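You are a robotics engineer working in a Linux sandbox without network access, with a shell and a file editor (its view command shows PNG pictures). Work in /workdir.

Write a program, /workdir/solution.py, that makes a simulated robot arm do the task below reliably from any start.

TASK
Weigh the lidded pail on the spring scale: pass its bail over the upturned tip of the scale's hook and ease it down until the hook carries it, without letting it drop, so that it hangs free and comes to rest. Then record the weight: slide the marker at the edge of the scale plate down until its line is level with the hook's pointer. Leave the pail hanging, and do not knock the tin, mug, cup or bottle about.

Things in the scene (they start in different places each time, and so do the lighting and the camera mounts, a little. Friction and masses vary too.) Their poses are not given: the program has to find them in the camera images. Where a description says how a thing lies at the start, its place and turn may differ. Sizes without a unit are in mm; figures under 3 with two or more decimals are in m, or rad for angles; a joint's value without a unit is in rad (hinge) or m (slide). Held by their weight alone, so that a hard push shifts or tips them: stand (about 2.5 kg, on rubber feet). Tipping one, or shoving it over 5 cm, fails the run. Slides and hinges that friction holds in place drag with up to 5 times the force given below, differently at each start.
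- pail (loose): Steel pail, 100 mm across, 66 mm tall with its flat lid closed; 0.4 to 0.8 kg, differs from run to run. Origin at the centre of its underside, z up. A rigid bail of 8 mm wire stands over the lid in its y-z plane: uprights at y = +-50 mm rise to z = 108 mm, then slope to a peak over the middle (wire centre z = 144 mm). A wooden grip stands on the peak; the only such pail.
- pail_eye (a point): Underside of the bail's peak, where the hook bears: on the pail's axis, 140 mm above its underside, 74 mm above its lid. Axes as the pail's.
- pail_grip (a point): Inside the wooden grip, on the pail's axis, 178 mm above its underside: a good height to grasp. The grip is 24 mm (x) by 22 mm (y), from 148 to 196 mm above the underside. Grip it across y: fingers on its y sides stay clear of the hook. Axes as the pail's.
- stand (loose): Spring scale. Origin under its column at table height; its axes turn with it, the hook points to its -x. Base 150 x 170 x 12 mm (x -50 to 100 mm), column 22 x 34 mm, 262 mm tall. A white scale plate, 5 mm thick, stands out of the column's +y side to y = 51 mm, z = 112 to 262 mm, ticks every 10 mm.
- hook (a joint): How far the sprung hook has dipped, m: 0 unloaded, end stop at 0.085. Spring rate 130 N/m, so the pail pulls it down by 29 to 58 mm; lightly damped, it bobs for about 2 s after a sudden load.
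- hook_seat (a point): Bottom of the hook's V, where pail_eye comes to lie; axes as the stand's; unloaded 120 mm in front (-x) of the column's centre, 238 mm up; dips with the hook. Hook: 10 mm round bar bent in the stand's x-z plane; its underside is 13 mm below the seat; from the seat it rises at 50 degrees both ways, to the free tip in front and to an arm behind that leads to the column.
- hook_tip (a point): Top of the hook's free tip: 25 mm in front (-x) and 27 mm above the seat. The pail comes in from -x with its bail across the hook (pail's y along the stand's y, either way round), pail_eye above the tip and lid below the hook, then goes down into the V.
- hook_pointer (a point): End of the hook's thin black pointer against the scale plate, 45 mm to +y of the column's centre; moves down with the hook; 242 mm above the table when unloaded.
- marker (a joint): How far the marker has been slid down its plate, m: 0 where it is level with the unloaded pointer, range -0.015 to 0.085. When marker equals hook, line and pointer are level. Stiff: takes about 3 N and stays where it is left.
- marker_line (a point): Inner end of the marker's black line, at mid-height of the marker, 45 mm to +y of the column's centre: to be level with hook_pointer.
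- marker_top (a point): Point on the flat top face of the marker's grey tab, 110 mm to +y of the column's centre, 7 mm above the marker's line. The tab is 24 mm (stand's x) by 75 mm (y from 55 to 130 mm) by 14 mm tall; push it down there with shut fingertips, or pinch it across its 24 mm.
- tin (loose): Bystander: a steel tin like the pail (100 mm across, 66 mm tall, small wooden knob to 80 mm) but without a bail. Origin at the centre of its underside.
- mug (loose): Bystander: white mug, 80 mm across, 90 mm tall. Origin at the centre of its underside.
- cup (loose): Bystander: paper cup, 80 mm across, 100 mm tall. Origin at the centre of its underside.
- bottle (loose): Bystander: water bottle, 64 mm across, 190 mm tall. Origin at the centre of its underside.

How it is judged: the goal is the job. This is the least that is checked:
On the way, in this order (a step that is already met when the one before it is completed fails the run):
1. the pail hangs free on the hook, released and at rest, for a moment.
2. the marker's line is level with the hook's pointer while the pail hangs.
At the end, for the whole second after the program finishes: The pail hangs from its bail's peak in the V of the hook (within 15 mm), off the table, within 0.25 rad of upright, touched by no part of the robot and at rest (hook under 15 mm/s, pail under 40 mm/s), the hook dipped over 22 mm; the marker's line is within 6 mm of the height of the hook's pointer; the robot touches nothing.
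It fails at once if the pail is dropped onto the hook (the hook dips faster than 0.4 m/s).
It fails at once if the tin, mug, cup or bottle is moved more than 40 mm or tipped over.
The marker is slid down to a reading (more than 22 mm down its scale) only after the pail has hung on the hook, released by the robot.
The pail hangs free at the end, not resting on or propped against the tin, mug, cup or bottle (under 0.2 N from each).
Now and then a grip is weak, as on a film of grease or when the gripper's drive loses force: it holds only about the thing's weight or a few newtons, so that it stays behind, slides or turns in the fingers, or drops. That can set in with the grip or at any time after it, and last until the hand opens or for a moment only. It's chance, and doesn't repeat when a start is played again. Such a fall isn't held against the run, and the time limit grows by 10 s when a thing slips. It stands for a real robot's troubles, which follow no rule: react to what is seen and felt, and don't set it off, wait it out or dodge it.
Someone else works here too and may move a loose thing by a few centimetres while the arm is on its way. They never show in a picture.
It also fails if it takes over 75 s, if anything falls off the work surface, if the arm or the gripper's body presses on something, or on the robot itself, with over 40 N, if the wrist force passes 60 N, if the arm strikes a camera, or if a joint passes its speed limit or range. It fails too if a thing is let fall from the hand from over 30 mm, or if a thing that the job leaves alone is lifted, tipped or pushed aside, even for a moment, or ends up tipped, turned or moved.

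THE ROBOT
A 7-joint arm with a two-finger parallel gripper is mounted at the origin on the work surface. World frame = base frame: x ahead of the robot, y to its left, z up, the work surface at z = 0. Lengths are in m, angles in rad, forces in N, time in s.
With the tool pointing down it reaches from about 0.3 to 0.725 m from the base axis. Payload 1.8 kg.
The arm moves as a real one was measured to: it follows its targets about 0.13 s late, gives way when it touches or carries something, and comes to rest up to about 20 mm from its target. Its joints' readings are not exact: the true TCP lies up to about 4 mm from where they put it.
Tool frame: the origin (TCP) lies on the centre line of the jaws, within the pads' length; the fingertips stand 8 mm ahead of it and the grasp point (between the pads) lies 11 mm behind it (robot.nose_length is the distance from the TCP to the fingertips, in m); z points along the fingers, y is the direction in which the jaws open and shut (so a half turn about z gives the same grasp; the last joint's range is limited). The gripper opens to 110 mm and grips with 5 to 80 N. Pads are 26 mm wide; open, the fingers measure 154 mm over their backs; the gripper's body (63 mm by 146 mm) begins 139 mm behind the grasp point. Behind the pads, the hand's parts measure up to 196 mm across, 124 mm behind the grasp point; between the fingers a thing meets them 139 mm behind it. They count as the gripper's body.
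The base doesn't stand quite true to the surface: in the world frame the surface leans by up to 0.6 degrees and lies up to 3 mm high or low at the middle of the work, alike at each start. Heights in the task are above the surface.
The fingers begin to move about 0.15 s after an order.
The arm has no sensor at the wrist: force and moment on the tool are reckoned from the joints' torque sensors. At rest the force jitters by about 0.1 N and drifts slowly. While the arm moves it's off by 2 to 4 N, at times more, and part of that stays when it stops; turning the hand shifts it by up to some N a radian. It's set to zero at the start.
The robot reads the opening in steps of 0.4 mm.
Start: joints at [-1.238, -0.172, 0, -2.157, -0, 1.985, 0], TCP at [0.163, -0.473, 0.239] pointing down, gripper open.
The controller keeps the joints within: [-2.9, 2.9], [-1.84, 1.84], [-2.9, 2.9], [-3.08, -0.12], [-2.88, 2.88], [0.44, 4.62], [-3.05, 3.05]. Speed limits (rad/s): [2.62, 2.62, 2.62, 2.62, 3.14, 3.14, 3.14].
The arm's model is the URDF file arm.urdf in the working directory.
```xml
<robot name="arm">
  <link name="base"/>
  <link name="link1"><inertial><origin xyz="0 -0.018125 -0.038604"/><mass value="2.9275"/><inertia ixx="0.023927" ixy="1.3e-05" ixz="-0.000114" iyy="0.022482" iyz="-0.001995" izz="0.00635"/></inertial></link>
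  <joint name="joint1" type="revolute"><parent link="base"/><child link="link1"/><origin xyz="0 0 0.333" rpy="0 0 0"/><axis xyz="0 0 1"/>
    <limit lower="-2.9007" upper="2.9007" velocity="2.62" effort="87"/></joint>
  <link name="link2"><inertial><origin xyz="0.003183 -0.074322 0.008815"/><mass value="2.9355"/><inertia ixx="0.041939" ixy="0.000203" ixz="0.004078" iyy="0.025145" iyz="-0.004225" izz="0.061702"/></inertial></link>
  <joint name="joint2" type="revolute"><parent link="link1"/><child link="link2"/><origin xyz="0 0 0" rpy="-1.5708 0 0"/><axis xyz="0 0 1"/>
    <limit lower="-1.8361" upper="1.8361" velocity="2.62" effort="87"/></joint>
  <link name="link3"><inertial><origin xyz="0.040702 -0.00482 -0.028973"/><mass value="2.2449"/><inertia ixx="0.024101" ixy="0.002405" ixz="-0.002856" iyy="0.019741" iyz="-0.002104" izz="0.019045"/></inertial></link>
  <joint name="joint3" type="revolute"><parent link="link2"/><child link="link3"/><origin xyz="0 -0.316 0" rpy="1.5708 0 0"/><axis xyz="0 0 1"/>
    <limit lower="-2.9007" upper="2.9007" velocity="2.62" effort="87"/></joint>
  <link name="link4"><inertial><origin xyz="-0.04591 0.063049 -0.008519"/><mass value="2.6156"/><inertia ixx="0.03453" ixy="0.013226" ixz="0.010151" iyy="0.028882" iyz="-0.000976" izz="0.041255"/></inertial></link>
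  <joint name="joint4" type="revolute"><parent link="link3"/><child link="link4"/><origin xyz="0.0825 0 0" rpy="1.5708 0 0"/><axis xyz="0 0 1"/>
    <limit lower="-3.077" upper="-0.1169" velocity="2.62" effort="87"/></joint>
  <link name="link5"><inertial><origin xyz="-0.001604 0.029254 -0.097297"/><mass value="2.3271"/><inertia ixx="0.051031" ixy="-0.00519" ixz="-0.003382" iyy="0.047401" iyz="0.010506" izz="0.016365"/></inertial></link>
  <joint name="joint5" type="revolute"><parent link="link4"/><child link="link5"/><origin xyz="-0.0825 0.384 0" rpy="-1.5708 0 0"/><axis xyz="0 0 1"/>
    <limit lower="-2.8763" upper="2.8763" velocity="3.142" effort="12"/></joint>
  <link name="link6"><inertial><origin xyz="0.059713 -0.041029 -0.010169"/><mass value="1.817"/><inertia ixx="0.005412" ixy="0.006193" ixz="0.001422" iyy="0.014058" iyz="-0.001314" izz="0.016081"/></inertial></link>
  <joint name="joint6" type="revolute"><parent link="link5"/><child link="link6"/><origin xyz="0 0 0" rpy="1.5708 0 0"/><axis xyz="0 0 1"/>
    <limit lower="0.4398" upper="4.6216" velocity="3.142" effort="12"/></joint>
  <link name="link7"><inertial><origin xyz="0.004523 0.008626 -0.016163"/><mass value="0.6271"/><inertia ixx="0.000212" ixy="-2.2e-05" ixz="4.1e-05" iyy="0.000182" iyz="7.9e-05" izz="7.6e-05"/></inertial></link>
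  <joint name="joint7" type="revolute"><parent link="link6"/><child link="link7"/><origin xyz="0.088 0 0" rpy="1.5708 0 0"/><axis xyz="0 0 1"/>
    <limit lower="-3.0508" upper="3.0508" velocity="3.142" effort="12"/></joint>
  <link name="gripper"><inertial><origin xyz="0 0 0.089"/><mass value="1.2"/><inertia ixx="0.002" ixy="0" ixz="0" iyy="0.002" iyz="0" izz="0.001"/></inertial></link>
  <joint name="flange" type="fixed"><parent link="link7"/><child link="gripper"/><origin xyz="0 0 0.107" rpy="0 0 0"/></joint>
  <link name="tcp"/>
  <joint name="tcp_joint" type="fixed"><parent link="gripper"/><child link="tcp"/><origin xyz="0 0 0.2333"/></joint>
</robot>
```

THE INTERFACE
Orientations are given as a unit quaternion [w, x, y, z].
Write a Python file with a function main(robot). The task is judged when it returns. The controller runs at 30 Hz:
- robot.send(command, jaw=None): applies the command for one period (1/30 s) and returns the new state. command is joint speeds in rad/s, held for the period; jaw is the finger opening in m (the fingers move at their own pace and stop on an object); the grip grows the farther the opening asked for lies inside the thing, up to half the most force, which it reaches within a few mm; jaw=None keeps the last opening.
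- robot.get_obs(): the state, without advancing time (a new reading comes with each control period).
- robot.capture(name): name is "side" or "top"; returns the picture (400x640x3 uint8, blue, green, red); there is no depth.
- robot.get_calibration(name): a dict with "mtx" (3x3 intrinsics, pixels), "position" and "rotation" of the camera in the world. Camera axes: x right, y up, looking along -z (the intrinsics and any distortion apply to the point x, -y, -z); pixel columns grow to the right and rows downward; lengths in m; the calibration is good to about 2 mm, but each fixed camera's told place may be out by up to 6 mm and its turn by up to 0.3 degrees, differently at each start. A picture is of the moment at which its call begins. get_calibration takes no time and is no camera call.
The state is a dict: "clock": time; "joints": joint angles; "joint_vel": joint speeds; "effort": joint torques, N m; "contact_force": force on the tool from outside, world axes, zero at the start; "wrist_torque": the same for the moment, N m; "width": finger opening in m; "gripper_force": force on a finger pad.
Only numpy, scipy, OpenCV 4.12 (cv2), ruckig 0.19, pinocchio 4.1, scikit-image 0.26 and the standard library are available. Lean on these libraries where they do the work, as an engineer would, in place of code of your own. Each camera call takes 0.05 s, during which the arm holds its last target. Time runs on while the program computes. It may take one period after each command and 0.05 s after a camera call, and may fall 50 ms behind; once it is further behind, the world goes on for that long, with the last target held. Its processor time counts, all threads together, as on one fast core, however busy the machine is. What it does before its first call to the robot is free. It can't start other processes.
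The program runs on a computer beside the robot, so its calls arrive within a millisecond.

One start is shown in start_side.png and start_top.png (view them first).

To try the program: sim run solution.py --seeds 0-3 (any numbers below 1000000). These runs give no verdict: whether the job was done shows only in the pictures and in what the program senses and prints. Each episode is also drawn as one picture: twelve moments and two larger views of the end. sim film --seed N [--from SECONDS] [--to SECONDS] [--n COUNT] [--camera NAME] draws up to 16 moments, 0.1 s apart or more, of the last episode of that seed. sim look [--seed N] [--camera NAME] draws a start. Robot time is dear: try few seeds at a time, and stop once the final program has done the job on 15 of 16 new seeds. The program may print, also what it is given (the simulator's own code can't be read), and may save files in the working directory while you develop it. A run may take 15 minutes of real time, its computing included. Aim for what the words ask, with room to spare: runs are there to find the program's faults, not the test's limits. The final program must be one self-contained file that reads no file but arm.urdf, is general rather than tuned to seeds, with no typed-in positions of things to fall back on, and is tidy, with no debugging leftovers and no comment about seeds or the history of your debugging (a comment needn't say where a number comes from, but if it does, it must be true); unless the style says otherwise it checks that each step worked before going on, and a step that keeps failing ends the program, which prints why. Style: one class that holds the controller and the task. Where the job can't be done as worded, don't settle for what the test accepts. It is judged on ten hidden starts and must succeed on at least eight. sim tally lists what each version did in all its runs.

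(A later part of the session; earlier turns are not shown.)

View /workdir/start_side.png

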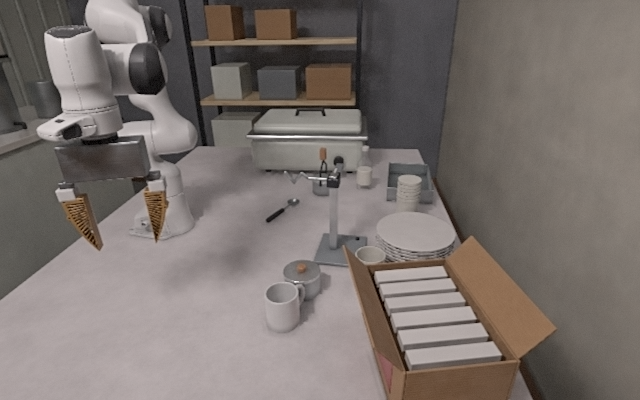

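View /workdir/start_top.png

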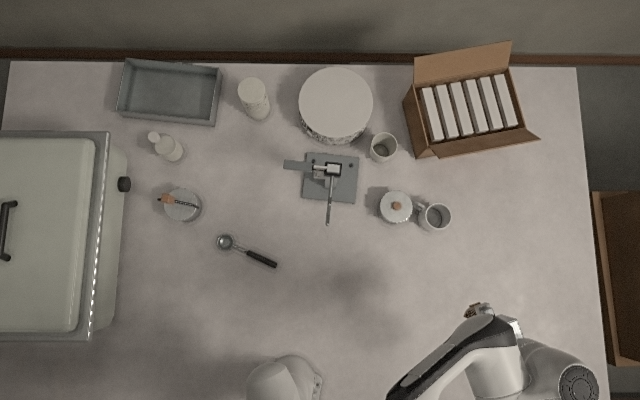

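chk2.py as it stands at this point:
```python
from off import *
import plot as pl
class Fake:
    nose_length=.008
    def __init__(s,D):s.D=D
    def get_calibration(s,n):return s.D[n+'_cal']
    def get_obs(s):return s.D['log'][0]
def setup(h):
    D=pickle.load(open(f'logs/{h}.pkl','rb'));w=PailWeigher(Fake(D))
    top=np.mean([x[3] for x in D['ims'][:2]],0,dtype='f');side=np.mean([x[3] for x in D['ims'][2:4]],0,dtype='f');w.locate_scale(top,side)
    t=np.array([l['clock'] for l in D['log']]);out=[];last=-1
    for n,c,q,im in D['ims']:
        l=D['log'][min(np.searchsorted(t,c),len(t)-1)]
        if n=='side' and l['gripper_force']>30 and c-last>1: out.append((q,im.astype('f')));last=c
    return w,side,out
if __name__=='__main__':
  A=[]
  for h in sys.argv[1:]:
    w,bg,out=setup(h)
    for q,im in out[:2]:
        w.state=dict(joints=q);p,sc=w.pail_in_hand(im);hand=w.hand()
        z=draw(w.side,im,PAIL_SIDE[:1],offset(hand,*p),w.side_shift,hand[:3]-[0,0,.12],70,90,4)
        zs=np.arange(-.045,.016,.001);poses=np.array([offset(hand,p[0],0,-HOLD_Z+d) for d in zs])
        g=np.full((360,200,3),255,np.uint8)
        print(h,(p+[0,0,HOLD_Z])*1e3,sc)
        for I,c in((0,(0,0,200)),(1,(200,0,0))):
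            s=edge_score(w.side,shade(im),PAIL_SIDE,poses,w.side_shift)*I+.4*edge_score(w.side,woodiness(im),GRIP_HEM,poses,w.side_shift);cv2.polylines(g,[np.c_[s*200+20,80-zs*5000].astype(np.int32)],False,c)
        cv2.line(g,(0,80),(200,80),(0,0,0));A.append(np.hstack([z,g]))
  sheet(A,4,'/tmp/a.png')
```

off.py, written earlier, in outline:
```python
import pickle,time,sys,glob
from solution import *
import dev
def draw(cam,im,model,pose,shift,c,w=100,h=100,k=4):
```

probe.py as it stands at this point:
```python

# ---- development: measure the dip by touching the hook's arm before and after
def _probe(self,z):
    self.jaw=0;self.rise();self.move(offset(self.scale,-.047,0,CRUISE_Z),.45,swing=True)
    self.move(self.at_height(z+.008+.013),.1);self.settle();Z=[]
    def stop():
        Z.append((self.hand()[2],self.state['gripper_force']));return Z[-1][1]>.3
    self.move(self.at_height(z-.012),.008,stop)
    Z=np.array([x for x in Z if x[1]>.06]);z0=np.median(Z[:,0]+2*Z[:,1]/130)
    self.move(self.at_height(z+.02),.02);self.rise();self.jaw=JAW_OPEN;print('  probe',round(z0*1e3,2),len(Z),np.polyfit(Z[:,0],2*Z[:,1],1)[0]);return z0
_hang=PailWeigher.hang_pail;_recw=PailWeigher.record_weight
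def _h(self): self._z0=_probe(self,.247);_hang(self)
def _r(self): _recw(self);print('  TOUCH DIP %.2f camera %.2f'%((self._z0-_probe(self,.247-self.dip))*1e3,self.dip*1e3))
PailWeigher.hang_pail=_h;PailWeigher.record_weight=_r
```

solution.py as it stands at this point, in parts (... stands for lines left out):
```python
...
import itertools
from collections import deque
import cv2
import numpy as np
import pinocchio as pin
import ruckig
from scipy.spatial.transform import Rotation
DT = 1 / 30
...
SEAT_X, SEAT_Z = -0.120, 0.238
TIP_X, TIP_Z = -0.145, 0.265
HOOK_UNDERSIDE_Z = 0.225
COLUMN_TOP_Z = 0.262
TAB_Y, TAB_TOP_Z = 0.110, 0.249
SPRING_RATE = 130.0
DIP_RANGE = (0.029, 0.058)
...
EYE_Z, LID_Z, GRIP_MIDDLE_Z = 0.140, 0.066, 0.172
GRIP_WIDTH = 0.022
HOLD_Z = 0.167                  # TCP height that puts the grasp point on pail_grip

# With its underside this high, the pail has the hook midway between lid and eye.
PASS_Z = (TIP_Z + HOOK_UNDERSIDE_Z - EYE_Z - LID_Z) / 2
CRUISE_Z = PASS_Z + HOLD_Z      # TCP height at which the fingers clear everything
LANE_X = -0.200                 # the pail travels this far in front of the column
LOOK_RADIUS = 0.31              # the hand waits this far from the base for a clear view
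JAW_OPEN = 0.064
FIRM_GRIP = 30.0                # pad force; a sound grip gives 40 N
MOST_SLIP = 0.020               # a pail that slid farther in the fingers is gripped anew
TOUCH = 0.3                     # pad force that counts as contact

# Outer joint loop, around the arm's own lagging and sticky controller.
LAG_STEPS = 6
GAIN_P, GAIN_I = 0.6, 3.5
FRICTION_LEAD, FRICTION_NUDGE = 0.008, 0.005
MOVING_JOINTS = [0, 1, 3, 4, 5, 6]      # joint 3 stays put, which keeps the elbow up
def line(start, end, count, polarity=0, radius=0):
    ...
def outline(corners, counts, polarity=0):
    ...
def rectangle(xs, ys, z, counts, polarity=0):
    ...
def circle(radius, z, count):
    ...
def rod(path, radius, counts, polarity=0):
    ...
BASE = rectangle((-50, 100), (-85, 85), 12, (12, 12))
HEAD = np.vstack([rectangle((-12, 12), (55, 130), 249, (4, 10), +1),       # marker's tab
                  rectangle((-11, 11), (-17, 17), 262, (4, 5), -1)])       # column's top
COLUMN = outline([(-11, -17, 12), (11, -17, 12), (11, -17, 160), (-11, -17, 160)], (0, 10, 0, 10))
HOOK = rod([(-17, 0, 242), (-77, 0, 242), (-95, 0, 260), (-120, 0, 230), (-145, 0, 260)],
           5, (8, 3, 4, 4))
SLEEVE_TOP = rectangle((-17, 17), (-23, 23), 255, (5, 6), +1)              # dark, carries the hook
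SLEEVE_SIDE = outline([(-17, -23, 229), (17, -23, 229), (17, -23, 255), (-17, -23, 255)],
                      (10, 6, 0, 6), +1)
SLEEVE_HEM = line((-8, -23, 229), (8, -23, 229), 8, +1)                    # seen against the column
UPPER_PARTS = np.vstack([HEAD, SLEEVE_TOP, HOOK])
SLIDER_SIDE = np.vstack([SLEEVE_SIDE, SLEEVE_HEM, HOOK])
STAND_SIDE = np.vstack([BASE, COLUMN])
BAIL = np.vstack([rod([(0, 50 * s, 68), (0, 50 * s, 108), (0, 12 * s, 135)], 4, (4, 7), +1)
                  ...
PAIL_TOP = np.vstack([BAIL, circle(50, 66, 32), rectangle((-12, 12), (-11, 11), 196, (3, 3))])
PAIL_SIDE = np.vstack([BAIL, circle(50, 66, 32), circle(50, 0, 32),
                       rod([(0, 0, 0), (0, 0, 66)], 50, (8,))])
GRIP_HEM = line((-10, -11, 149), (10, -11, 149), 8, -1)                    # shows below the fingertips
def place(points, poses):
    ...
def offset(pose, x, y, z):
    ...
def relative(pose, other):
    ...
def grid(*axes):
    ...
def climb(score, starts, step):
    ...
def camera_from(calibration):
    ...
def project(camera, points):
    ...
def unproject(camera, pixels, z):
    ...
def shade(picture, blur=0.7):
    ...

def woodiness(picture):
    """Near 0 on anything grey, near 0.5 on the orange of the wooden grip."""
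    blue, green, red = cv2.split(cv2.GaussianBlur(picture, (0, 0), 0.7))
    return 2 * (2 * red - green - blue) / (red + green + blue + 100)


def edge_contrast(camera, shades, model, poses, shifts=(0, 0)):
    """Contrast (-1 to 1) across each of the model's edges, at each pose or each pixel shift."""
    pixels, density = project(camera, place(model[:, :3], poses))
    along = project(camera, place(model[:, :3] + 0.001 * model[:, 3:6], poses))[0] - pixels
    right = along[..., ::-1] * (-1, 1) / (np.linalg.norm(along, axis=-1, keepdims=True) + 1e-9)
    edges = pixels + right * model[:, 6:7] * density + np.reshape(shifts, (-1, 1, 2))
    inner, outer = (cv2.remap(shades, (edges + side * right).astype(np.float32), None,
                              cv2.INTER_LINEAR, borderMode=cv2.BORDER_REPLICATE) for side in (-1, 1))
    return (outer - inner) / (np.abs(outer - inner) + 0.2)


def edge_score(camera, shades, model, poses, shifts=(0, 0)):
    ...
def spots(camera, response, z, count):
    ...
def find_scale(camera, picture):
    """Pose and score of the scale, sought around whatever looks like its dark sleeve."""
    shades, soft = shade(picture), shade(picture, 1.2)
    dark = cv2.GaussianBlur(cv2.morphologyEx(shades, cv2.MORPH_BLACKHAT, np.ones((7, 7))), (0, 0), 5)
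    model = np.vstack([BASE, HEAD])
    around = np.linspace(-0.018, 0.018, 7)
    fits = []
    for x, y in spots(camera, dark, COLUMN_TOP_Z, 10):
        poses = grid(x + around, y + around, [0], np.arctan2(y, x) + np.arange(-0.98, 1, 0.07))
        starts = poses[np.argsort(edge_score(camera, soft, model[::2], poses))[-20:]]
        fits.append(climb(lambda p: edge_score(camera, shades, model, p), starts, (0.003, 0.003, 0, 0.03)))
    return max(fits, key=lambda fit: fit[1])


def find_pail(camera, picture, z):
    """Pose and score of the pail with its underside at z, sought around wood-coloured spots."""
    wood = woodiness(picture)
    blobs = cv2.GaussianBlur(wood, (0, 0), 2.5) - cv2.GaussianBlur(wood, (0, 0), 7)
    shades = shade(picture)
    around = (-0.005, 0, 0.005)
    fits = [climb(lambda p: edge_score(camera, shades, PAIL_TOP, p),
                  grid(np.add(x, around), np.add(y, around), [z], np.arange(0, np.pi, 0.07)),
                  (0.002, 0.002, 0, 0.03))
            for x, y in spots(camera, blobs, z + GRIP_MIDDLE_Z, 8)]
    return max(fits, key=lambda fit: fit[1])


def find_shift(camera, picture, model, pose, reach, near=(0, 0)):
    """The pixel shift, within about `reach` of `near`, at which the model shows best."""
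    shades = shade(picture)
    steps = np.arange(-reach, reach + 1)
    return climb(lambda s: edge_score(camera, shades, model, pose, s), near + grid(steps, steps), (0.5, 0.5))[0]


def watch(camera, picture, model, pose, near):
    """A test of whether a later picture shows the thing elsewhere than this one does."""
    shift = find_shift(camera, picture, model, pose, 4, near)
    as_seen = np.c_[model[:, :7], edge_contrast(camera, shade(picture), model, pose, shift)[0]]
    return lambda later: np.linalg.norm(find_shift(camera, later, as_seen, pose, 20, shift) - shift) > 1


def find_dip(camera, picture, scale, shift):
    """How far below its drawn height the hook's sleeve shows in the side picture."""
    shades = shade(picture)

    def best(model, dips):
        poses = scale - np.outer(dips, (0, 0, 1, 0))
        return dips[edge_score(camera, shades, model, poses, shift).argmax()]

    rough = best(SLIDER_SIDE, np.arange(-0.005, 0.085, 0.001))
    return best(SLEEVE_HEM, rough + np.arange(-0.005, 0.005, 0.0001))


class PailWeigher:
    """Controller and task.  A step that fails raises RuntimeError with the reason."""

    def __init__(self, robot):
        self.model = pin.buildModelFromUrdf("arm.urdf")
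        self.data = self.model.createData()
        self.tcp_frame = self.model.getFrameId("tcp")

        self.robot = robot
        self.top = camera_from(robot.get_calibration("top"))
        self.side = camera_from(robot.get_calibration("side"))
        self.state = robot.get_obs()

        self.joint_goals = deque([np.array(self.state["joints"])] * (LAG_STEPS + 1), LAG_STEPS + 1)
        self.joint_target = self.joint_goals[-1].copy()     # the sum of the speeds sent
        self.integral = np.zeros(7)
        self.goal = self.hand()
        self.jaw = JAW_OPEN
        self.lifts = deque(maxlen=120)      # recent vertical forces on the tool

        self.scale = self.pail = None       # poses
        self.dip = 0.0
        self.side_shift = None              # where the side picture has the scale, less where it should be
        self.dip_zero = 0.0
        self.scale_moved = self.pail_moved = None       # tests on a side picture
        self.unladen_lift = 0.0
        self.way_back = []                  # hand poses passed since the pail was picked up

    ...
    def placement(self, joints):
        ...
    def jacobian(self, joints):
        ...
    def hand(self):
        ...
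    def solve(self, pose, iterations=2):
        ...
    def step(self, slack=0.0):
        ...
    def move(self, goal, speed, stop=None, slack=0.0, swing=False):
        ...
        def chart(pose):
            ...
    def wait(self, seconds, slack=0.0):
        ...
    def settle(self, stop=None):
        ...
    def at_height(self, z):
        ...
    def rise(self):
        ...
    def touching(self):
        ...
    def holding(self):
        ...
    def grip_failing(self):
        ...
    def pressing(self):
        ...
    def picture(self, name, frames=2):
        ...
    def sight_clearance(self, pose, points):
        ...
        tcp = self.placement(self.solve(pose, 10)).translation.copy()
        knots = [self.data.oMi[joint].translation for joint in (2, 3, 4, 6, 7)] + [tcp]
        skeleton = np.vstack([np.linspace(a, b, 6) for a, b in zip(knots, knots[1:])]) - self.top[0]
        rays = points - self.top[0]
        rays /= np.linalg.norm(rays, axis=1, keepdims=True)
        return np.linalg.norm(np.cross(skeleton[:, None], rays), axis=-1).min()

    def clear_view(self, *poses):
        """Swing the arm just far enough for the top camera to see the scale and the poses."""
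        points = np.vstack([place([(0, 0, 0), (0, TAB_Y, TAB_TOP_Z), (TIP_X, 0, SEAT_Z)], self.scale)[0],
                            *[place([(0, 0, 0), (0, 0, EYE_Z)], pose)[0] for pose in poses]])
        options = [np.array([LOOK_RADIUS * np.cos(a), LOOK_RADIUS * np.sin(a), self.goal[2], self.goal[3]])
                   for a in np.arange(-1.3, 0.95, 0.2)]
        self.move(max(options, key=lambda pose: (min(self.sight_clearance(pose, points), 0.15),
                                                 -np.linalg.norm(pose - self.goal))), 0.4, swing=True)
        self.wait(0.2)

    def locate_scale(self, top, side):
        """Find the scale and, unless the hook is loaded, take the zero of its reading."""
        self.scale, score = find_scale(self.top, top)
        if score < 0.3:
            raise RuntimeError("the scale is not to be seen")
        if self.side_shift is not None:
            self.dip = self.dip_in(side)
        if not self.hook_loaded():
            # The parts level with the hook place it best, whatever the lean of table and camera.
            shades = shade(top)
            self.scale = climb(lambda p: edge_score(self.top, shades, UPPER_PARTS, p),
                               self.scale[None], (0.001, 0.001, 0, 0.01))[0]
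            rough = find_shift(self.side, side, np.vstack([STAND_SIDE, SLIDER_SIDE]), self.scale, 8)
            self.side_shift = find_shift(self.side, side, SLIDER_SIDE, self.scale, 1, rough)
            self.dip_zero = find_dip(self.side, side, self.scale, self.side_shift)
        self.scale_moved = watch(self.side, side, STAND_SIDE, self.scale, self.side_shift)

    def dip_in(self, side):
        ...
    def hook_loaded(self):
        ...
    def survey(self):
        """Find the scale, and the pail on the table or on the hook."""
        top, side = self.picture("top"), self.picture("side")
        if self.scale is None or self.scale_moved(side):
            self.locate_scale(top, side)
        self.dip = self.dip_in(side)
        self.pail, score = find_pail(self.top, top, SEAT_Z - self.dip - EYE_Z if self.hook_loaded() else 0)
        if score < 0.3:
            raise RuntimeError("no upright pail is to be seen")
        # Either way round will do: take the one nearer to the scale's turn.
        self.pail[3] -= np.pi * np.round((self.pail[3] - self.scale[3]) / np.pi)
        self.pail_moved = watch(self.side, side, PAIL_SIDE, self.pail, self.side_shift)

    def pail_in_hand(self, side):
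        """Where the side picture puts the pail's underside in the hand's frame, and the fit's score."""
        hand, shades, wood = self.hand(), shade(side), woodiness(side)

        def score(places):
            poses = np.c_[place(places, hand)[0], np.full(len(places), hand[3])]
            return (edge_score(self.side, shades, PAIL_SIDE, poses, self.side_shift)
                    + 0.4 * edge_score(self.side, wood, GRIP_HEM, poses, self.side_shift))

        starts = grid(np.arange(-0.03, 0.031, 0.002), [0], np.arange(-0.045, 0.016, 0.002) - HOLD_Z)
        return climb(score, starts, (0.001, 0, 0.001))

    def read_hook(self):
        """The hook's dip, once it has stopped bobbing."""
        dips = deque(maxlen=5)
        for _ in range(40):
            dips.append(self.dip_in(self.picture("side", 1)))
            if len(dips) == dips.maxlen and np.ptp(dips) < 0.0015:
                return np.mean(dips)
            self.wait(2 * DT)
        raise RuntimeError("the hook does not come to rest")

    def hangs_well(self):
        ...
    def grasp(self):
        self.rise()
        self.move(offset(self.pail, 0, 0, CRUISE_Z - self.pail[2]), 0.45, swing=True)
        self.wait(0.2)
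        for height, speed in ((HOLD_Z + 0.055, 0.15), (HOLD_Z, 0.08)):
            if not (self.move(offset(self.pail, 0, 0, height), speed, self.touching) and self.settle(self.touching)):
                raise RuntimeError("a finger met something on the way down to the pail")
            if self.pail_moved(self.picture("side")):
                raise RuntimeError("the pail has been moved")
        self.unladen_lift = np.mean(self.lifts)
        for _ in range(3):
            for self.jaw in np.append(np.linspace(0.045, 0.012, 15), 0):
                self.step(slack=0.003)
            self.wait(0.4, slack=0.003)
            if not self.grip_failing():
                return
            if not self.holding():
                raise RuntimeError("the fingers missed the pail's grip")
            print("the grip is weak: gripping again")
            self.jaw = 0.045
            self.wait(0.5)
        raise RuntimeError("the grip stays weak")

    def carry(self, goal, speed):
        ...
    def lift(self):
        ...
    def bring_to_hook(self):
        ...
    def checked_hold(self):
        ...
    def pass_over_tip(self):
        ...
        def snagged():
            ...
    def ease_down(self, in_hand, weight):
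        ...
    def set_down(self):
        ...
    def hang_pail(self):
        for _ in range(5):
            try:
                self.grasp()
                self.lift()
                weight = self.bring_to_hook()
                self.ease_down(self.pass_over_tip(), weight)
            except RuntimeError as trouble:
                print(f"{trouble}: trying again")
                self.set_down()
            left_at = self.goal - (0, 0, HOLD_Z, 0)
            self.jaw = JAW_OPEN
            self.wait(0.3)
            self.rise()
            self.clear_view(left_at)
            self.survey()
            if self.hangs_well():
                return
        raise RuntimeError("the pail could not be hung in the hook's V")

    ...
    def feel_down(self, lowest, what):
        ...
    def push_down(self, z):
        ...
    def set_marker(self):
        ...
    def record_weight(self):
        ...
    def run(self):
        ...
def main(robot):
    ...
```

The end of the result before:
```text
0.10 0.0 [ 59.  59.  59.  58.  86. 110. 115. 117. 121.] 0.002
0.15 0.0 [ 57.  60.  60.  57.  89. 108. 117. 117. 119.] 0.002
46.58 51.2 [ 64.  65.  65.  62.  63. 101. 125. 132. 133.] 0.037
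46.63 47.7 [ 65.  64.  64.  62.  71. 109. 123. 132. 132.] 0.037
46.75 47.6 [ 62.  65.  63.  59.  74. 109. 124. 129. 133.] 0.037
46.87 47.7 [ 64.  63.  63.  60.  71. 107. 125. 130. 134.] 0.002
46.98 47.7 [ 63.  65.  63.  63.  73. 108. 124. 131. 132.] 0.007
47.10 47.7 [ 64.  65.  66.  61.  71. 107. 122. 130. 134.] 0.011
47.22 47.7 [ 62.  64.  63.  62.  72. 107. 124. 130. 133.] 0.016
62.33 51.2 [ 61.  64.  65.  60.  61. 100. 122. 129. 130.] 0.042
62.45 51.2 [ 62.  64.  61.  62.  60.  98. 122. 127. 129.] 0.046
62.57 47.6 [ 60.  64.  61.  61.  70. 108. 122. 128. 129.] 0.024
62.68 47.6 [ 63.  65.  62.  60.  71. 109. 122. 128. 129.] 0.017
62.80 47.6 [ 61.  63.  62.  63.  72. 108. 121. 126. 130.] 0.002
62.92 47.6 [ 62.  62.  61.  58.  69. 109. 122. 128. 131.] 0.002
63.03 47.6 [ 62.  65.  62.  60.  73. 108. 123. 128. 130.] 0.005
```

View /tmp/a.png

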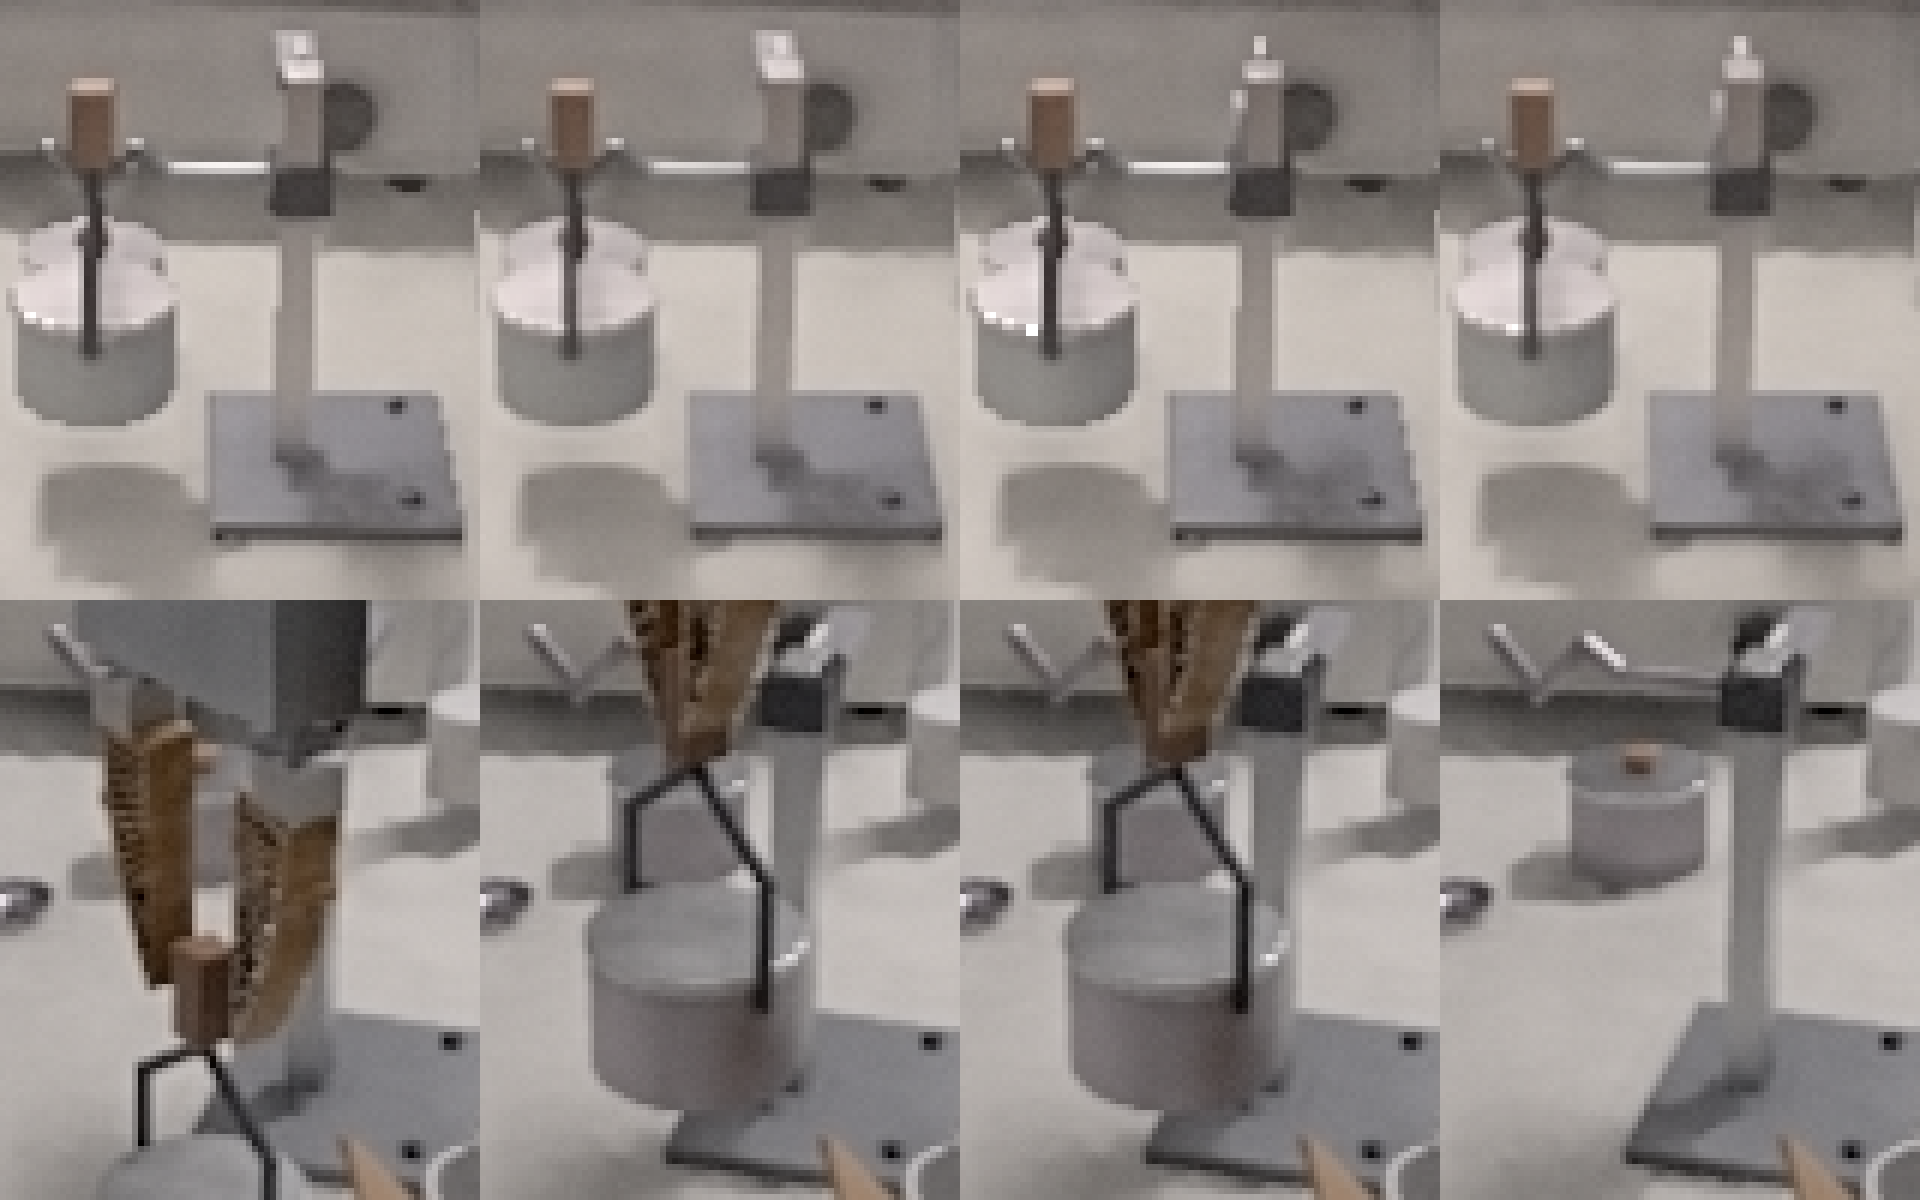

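```bash
cd /workdir; python3 - <<'E'
s=open('solution.py').read()
def rep(a,b):
    global s
    assert s.count(a)==1,a
    s=s.replace(a,b)
a=s.index("def find_dip");b=s.index("class PailWeigher")
s=s[:a]+'''def find_dip(camera, picture, scale, shift):
    """How far below its drawn height the hook's sleeve shows in the side picture."""
    dips = np.arange(-0.005, 0.085, 0.001)
    scores = edge_score(camera, shade(picture), SLIDER_SIDE, scale - np.outer(dips, (0, 0, 1, 0)), shift)
    # To a fraction of a pixel: the centroid of the step in brightness across the sleeve's hem.
    dips = dips[scores.argmax()] + np.arange(-0.010, 0.010, 0.0005)
    pixels = project(camera, place(SLEEVE_HEM[:, :3], scale - np.outer(dips, (0, 0, 1, 0))))[0] + shift
    steps = np.diff(sample(np.exp(shade(picture)), pixels).mean(axis=1))
    return np.average((dips[1:] + dips[:-1]) / 2, weights=np.maximum(steps - 0.25 * steps.max(), 1e-9))


'''+s[b:]
rep('''    inner, outer = (cv2.remap(shades, (edges + side * right).astype(np.float32), None,
                              cv2.INTER_LINEAR, borderMode=cv2.BORDER_REPLICATE) for side in (-1, 1))
    return (outer - inner) / (np.abs(outer - inner) + 0.2)
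''','''    step = sample(shades, edges + right) - sample(shades, edges - right)
    return step / (np.abs(step) + 0.2)
''')
rep('''def edge_contrast(''','''def sample(image, pixels):
    return cv2.remap(image, pixels.astype(np.float32), None, cv2.INTER_LINEAR, borderMode=cv2.BORDER_REPLICATE)


def edge_contrast(''')
rep('''def watch(camera, picture, model, pose, near):
    """A test of whether a later picture shows the thing elsewhere than this one does."""''','''def watch(camera, picture, model, pose, near, pixels):
    """A test of whether a later picture shows the thing over `pixels` from where this one does."""''')
rep("pose, 20, shift) - shift) > 1\n","pose, 20, shift) - shift) > pixels\n")
rep("STAND_SIDE, self.scale, self.side_shift)","STAND_SIDE, self.scale, self.side_shift, 1.5)")
rep("PAIL_SIDE, self.pail, self.side_shift)","PAIL_SIDE, self.pail, self.side_shift, 1.0)")
a=s.index("    def clear_view");b=s.index("    def locate_scale")
s=s[:a]+'''    def lookout(self, bearing):
        return np.array([LOOK_RADIUS * np.cos(bearing), LOOK_RADIUS * np.sin(bearing), *self.goal[2:]])

    def clear_view(self, *poses):
        """Swing the arm just far enough for the top camera to see the scale and the poses."""
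        points = np.vstack([place([(0, 0, 0), (0, TAB_Y, TAB_TOP_Z), (TIP_X, 0, SEAT_Z)], self.scale)[0],
                            *[place([(0, 0, 0), (0, 0, EYE_Z)], pose)[0] for pose in poses]])
        best = max(map(self.lookout, LOOK_BEARINGS),
                   key=lambda pose: (min(self.sight_clearance(pose, points), 0.15),
                                     -np.linalg.norm(pose - self.goal)))
        self.move(best, 0.4, swing=True)
        self.wait(0.2)

'''+s[b:]
rep('''JAW_OPEN = ''','''LOOK_BEARINGS = np.linspace(-1.3, 0.9, 12)
JAW_OPEN = ''')
rep('''    def pail_in_hand(''','''    def look_again(self, guess):
        """Let go, get out of the way and survey; if that fails the arm may still hide something."""
        self.jaw = JAW_OPEN
        self.wait(0.3)
        self.rise()
        self.clear_view(guess)
        for bearing in LOOK_BEARINGS[[0, -1]]:
            try:
                return self.survey()
            except RuntimeError as trouble:
                print(f"{trouble}: moving the arm aside")
                self.move(self.lookout(bearing), 0.4, swing=True)
                self.wait(0.2)
        return self.survey()

    def pail_in_hand(''')
rep('''            left_at = self.goal - (0, 0, HOLD_Z, 0)
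            self.jaw = JAW_OPEN
            self.wait(0.3)
            self.rise()
            self.clear_view(left_at)
            self.survey()
''','''            self.look_again(self.goal - (0, 0, HOLD_Z, 0))
''')
rep('''                self.rise()
                self.clear_view(self.pail)
                self.survey()
''','''                self.rise()
                self.look_again(self.pail)
''')
rep('''            if self.pail_moved(self.picture("side")):
                raise''','''            # A half-hidden pail can look moved every time; after two alarms, touch decides.
            if self.alarms < 2 and self.pail_moved(self.picture("side")):
                self.alarms += 1
                raise''')
rep('''        self.unladen_lift = 0.0
''','''        self.alarms = 0
        self.unladen_lift = 0.0
''')
open('solution.py','w').write(s)
E
cat > chk5.py <<'E'
from chk2 import *
for h,truth in(('a72435',43.55),('5b3f73',45.66),('aa38ab',37.57),('b8928a',47.74),('4b44ea',0),('7fe6f3',0),('69b41f',0),('7b3626',0),('0eb662',0),('762766',0)):
    w,bg,out=setup(h);D=w.robot.D
    d=np.array([w.dip_in(x[3].astype('f')) for x in D['ims'] if x[0]=='side'][-13:])*1e3
    print(h,truth,'zero %.2f'%(w.dip_zero*1e3),'%.2f'%np.median(d),'range %.2f %.2f'%(d[-10:].min(),d[-10:].max()))
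    tops=[x for x in D['ims'] if x[0]=='top']
    for k in range(0,min(len(tops),8),2):
        im=np.mean([x[3] for x in tops[k:k+2]],0,dtype='f');side=[x for x in D['ims'] if x[0]=='side' and x[1]>tops[k][1]][0][3].astype('f');dip=w.dip_in(side)
        z=SEAT_Z-dip-EYE_Z if dip>.02 else 0
        p,s=find_pail(w.top,im,z);im2=im.copy();c=project(w.top,p[:3]+[0,0,.1])[0].astype(int);cv2.circle(im2,tuple(c.tolist()),33,[float(v) for v in np.median(im.reshape(-1,3),0)],-1)
        print('    %.1f dip %.1f pail %.2f false %.2f scale %.2f'%(tops[k][1],dip*1e3,s,find_pail(w.top,im2,z)[1],find_scale(w.top,im)[1]))
E
python3 chk5.py
```

```text
a72435 43.55 zero 0.76 43.45 range 43.35 43.54
    0.0 dip -0.0 pail 0.53 false 0.32 scale 0.42
    31.7 dip 43.5 pail 0.56 false 0.35 scale 0.43
5b3f73 45.66 zero -0.25 45.10 range 44.95 45.23
    0.0 dip 0.1 pail 0.49 false 0.28 scale 0.46
    33.3 dip 45.2 pail 0.50 false 0.26 scale 0.48
aa38ab 37.57 zero -0.67 37.23 range 37.04 37.42
    0.0 dip 0.0 pail 0.52 false 0.29 scale 0.48
    29.4 dip 37.3 pail 0.53 false 0.32 scale 0.23
b8928a 47.74 zero 1.45 47.38 range 47.33 47.47
    0.0 dip 0.1 pail 0.52 false 0.44 scale 0.48
    32.5 dip 47.3 pail 0.52 false 0.37 scale 0.46
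4b44ea 0 zero 0.40 48.81 range 48.39 50.69
    0.0 dip -0.0 pail 0.45 false 0.30 scale 0.52
    10.5 dip -0.1 pail 0.47 false 0.31 scale 0.52
    24.0 dip -0.1 pail 0.46 false 0.31 scale 0.52
    46.5 dip 50.8 pail 0.56 false 0.26 scale 0.44
7fe6f3 0 zero -0.73 30.52 range 30.44 30.64
    0.0 dip -0.0 pail 0.53 false 0.40 scale 0.51
    9.2 dip 0.0 pail 0.56 false 0.40 scale 0.51
    18.9 dip -0.0 pail 0.41 false 0.33 scale 0.51
    25.4 dip 0.0 pail 0.58 false 0.38 scale 0.50
69b41f 0 zero 0.27 39.69 range 39.64 39.81
    0.0 dip 0.0 pail 0.54 false 0.35 scale 0.54
    9.6 dip 0.0 pail 0.54 false 0.35 scale 0.55
    21.1 dip -0.3 pail 0.53 false 0.34 scale 0.56
    40.8 dip 39.5 pail 0.55 false 0.33 scale 0.51
7b3626 0 zero 0.78 44.56 range 44.32 44.84
    0.0 dip -0.0 pail 0.54 false 0.27 scale 0.55
    25.0 dip 44.7 pail 0.50 false 0.31 scale 0.46
    25.3 dip 44.6 pail 0.50 false 0.31 scale 0.47
    25.6 dip 44.6 pail 0.50 false 0.31 scale 0.47
0eb662 0 zero 1.89 36.02 range 35.92 36.16
    0.0 dip 0.1 pail 0.47 false 0.28 scale 0.48
    22.8 dip 35.9 pail 0.54 false 0.30 scale 0.50
762766 0 zero 0.44 47.85 range 47.76 47.93
    0.0 dip -0.0 pail 0.54 false 0.34 scale 0.54
    23.5 dip 47.8 pail 0.54 false 0.32 scale 0.48
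```

```bash
cd /workdir; cat > chk6.py <<'E'
from off import *
def items():
    for i in range(20):
        d=dev.load(i);yield i,camera_from(d['top_cal']),np.mean(d['top'],0,dtype='f')
if __name__=='__main__':
  for i,T,top in items():
    s,_=find_scale(T,top);shades=shade(top)
    dark = cv2.GaussianBlur(cv2.morphologyEx(shades, cv2.MORPH_BLACKHAT, np.ones((7, 7))), (0, 0), 5)
    c=spots(T,dark,.262,40);dd=np.abs(c-s[:2]).max(1);k=np.where(dd<.022)[0]
    wood=woodiness(top);blobs=cv2.GaussianBlur(wood,(0,0),2.5)-cv2.GaussianBlur(wood,(0,0),7);around=(-.005,0,.005);R=[]
    for x,y in spots(T,blobs,.172,8):
        p,sc=climb(lambda p: edge_score(T, shades, PAIL_TOP, p),grid(np.add(x, around), np.add(y, around), [0], np.arange(0, np.pi, 0.07)),(0.002, 0.002, 0, 0.03))
        uv=project(T,np.array([[[x,y,.172]]]))[0];R.append((sc,sample(blobs,uv)[0,0],x,y))
    print(i,'rank',k,dd[k]*1e3,'|',*['%.2f/%.3f(%.2f %.2f)'%r for r in sorted(R)[::-1][:4]])
E
python3 chk6.py
```

```text
0 rank [1] [13.5] | 0.53/0.219(0.58 0.25) 0.34/0.093(0.69 -0.39) 0.32/0.014(0.61 0.08) 0.23/0.097(0.65 -0.36)
1 rank [3] [14.625] | 0.54/0.201(0.39 0.27) 0.30/0.096(0.70 -0.38) 0.29/0.015(0.15 -0.57) 0.27/0.073(0.67 -0.38)
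2 rank [1] [13.688] | 0.55/0.211(0.56 0.32) 0.40/0.014(0.66 0.02) 0.31/0.065(0.69 -0.39) 0.22/0.072(0.65 -0.37)
3 rank [4] [15.] | 0.53/0.161(0.57 -0.26) 0.31/0.063(0.68 -0.40) 0.20/0.176(0.21 -0.49) 0.20/0.121(0.49 0.24)
4 rank [3] [19.313] | 0.47/0.177(0.52 0.21) 0.29/0.015(0.60 0.06) 0.29/0.017(0.59 0.02) 0.24/0.133(0.48 -0.23)
5 rank [2] [16.125] | 0.54/0.173(0.48 -0.22) 0.28/0.064(0.68 -0.39) 0.22/0.071(0.64 -0.36) 0.22/0.130(0.49 0.21)
6 rank [0] [13.125] | 0.49/0.160(0.56 0.17) 0.29/0.013(0.62 -0.00) 0.17/0.114(0.21 -0.48) 0.16/0.122(0.48 -0.26)
7 rank [1] [15.563] | 0.57/0.162(0.45 0.15) 0.28/0.045(0.68 -0.39) 0.20/0.057(0.65 -0.43) 0.20/0.057(0.65 -0.45)
8 rank [1] [15.563] | 0.54/0.167(0.48 -0.38) 0.33/0.016(0.63 0.16) 0.24/0.098(0.21 -0.49) 0.23/0.053(0.70 -0.35)
9 rank [1] [13.5] | 0.45/0.160(0.58 -0.31) 0.28/0.062(0.69 -0.39) 0.27/0.075(0.65 -0.37) 0.24/0.022(0.19 0.56)
10 rank [3] [15.375] | 0.51/0.157(0.42 0.23) 0.29/0.057(0.68 -0.39) 0.29/0.013(0.59 -0.01) 0.26/0.140(0.47 -0.27)
11 rank [4] [12.375] | 0.52/0.213(0.39 -0.34) 0.31/0.070(0.67 -0.40) 0.25/0.061(0.72 -0.35) 0.25/0.094(0.21 -0.48)
12 rank [2] [13.312] | 0.52/0.207(0.56 0.37) 0.23/0.152(0.46 -0.29) 0.22/0.114(0.21 -0.48) 0.20/0.010(0.57 0.47)
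13 rank [2] [15.188] | 0.65/0.116(0.39 0.28) 0.21/0.058(0.71 -0.35) 0.20/0.065(0.66 -0.36) 0.20/0.014(0.18 0.57)
14 rank [2] [15.] | 0.54/0.163(0.56 -0.15) 0.29/0.065(0.68 -0.39) 0.24/0.050(0.65 -0.39) 0.21/0.052(0.71 -0.35)
15 rank [1] [13.875] | 0.57/0.134(0.43 -0.33) 0.22/0.038(0.71 -0.35) 0.21/0.044(0.65 -0.39) 0.18/0.015(0.51 -0.49)
16 rank [2] [16.687] | 0.44/0.209(0.45 0.18) 0.32/0.063(0.67 -0.41) 0.26/0.072(0.21 -0.48) 0.25/0.010(0.52 -0.43)
17 rank [3] [15.188] | 0.43/0.146(0.57 -0.26) 0.32/0.044(0.71 -0.37) 0.30/0.023(0.59 -0.04) 0.24/0.046(0.71 -0.34)
18 rank [3] [11.438] | 0.51/0.158(0.62 -0.29) 0.31/0.056(0.68 -0.40) 0.24/0.147(0.22 -0.48) 0.20/0.077(0.65 -0.37)
19 rank [2] [13.688] | 0.63/0.158(0.38 -0.33) 0.22/0.101(0.22 -0.47) 0.17/0.014(0.71 0.06) 0.15/0.074(0.65 -0.36)
```

```bash
cd /workdir; python3 - <<'E'
s=open('solution.py').read()
def rep(a,b):
    global s
    assert s.count(a)==1,a
    s=s.replace(a,b)
rep("around = np.linspace(-0.018, 0.018, 7)","around = np.linspace(-0.030, 0.030, 11)")
rep("spots(camera, dark, COLUMN_TOP_Z, 10)","spots(camera, dark, COLUMN_TOP_Z, 12)")
a=s.index("    around = (-0.005, 0, 0.005)");b=s.index("def find_shift")
s=s[:a]+'''    around = np.array([-0.005, 0, 0.005])
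    fits = []
    for x, y in spots(camera, blobs, z + GRIP_MIDDLE_Z, 8):
        pose, score = climb(lambda p: edge_score(camera, shades, PAIL_TOP, p),
                            grid(x + around, y + around, [z], np.arange(0, np.pi, 0.07)), (0.002, 0.002, 0, 0.03))
        grip = project(camera, place((0, 0, GRIP_MIDDLE_Z), pose))[0]
        fits.append((pose, score + sample(blobs, grip).item()))
    return max(fits, key=lambda fit: fit[1])


'''+s[b:]
rep('''        if score < 0.3:
            raise RuntimeError("no upright''','''        if score < 0.48:
            raise RuntimeError("no upright''')
rep('''        self.scale, score = find_scale(self.top, top)
        if score < 0.3:
            raise RuntimeError("the scale is not to be seen")
''','''        pose, score = find_scale(self.top, top)
        if score < 0.33:
            raise RuntimeError("the scale is not to be seen")
        self.scale = pose
''')
rep('''        dips = deque(maxlen=5)
''','''        self.settle()
        dips = deque(maxlen=5)
''')
rep('''        self.rise()
        self.wait(0.3)
        self.dip = self.read_hook()''','''        self.rise()
        self.dip = self.read_hook()''')
open('solution.py','w').write(s)
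E
python3 chk5.py; python3 - <<'E'
from chk6 import *
for i,T,top in items(): print(i,find_scale(T,top),find_pail(T,top,0))
E
```

```text
a72435 43.55 zero 0.76 43.45 range 43.35 43.54
    0.0 dip -0.0 pail 0.75 false 0.38 scale 0.42
    31.7 dip 43.5 pail 0.77 false 0.39 scale 0.43
5b3f73 45.66 zero -0.25 45.10 range 44.95 45.23
    0.0 dip 0.1 pail 0.65 false 0.30 scale 0.46
    33.3 dip 45.2 pail 0.64 false 0.28 scale 0.48
aa38ab 37.57 zero -0.67 37.23 range 37.04 37.42
    0.0 dip 0.0 pail 0.67 false 0.30 scale 0.48
    29.4 dip 37.3 pail 0.67 false 0.36 scale 0.42
b8928a 47.74 zero 1.45 47.38 range 47.33 47.47
    0.0 dip 0.1 pail 0.73 false 0.45 scale 0.48
    32.5 dip 47.3 pail 0.71 false 0.38 scale 0.46
4b44ea 0 zero 0.40 48.81 range 48.39 50.69
    0.0 dip -0.0 pail 0.60 false 0.33 scale 0.52
    10.5 dip -0.1 pail 0.62 false 0.33 scale 0.52
    24.0 dip -0.1 pail 0.62 false 0.32 scale 0.52
    46.5 dip 50.8 pail 0.72 false 0.32 scale 0.44
7fe6f3 0 zero -0.73 30.52 range 30.44 30.64
    0.0 dip -0.0 pail 0.69 false 0.41 scale 0.51
    9.2 dip 0.0 pail 0.72 false 0.41 scale 0.51
    18.9 dip -0.0 pail 0.42 false 0.38 scale 0.51
    25.4 dip 0.0 pail 0.69 false 0.39 scale 0.50
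69b41f 0 zero 0.27 39.69 range 39.64 39.81
    0.0 dip 0.0 pail 0.70 false 0.36 scale 0.54
    9.6 dip 0.0 pail 0.69 false 0.37 scale 0.55
    21.1 dip -0.3 pail 0.71 false 0.38 scale 0.56
    40.8 dip 39.5 pail 0.74 false 0.38 scale 0.51
7b3626 0 zero 0.78 44.56 range 44.32 44.84
    0.0 dip -0.0 pail 0.73 false 0.32 scale 0.55
    25.0 dip 44.7 pail 0.69 false 0.37 scale 0.46
    25.3 dip 44.6 pail 0.70 false 0.37 scale 0.47
    25.6 dip 44.6 pail 0.69 false 0.37 scale 0.47
0eb662 0 zero 1.89 36.02 range 35.92 36.16
    0.0 dip 0.1 pail 0.64 false 0.30 scale 0.48
    22.8 dip 35.9 pail 0.71 false 0.35 scale 0.50
762766 0 zero 0.44 47.85 range 47.76 47.93
    0.0 dip -0.0 pail 0.71 false 0.35 scale 0.54
    23.5 dip 47.8 pail 0.71 false 0.36 scale 0.48
0 (array([0.61 , 0.041, 0.   , 0.184]), np.float64(0.42370033775892185)) (array([0.579, 0.248, 0.   , 3.031]), np.float64(0.7452643817893907))
1 (array([0.583, 0.141, 0.   , 0.233]), np.float64(0.5456963231628562)) (array([0.393, 0.271, 0.   , 0.173]), np.float64(0.7329754715531387))
2 (array([ 0.638, -0.026,  0.   , -0.189]), np.float64(0.5150044557460128)) (array([0.564, 0.329, 0.   , 2.734]), np.float64(0.7514240290461616))
3 (array([ 0.594, -0.043,  0.   , -0.154]), np.float64(0.5118255456116922)) (array([ 0.569, -0.261,  0.   ,  0.73 ]), np.float64(0.6901017572222785))
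4 (array([0.604, 0.025, 0.   , 0.207]), np.float64(0.47983776706647363)) (array([0.518, 0.208, 0.   , 2.853]), np.float64(0.6463783833790909))
5 (array([ 0.564, -0.052,  0.   ,  0.157]), np.float64(0.5349207617382102)) (array([ 0.476, -0.221,  0.   ,  0.613]), np.float64(0.7034363646737554))
6 (array([ 0.61 , -0.039,  0.   , -0.137]), np.float64(0.462554811876505)) (array([0.556, 0.166, 0.   , 2.98 ]), np.float64(0.6505999449555846))
7 (array([ 0.653,  0.134,  0.   , -0.126]), np.float64(0.47223084797247367)) (array([0.45 , 0.146, 0.   , 0.082]), np.float64(0.7260172294177623))
8 (array([0.629, 0.107, 0.   , 0.127]), np.float64(0.5389296278119722)) (array([ 0.478, -0.38 ,  0.   ,  2.719]), np.float64(0.6975711541652511))
9 (array([0.58 , 0.084, 0.   , 0.153]), np.float64(0.5217188162372467)) (array([ 0.581, -0.308,  0.   ,  0.297]), np.float64(0.6030345134098422))
10 (array([ 0.584, -0.049,  0.   , -0.187]), np.float64(0.476734999289855)) (array([0.423, 0.224, 0.   , 0.176]), np.float64(0.669974499538181))
11 (array([ 0.548,  0.093,  0.   , -0.235]), np.float64(0.5476555031664828)) (array([ 0.394, -0.338,  0.   ,  2.645]), np.float64(0.7345962362808429))
12 (array([ 0.544,  0.115,  0.   , -0.158]), np.float64(0.4772286107169187)) (array([0.562, 0.368, 0.   , 2.469]), np.float64(0.730039456859231))
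13 (array([ 0.671,  0.054,  0.   , -0.071]), np.float64(0.5059305983496473)) (array([0.395, 0.281, 0.   , 2.704]), np.float64(0.7591248031028293))
14 (array([0.578, 0.065, 0.   , 0.158]), np.float64(0.5173929157726308)) (array([ 0.557, -0.147,  0.   ,  0.694]), np.float64(0.7037185799245808))
15 (array([ 0.653,  0.039,  0.   , -0.221]), np.float64(0.48354306531713365)) (array([ 0.431, -0.33 ,  0.   ,  2.632]), np.float64(0.7029642256992784))
16 (array([0.591, 0.02 , 0.   , 0.116]), np.float64(0.47354533840367136)) (array([0.446, 0.177, 0.   , 2.887]), np.float64(0.6513834064826369))
17 (array([ 0.576, -0.076,  0.   , -0.058]), np.float64(0.4781664777745275)) (array([ 0.571, -0.258,  0.   ,  0.133]), np.float64(0.5757002453531392))
18 (array([ 0.6  ,  0.056,  0.   , -0.222]), np.float64(0.5278248809119488)) (array([ 0.619, -0.288,  0.   ,  0.386]), np.float64(0.6685563097707927))
19 (array([ 0.648,  0.096,  0.   , -0.222]), np.float64(0.493396687063765)) (array([ 0.38 , -0.327,  0.   ,  0.023]), np.float64(0.7883287920108573))
```

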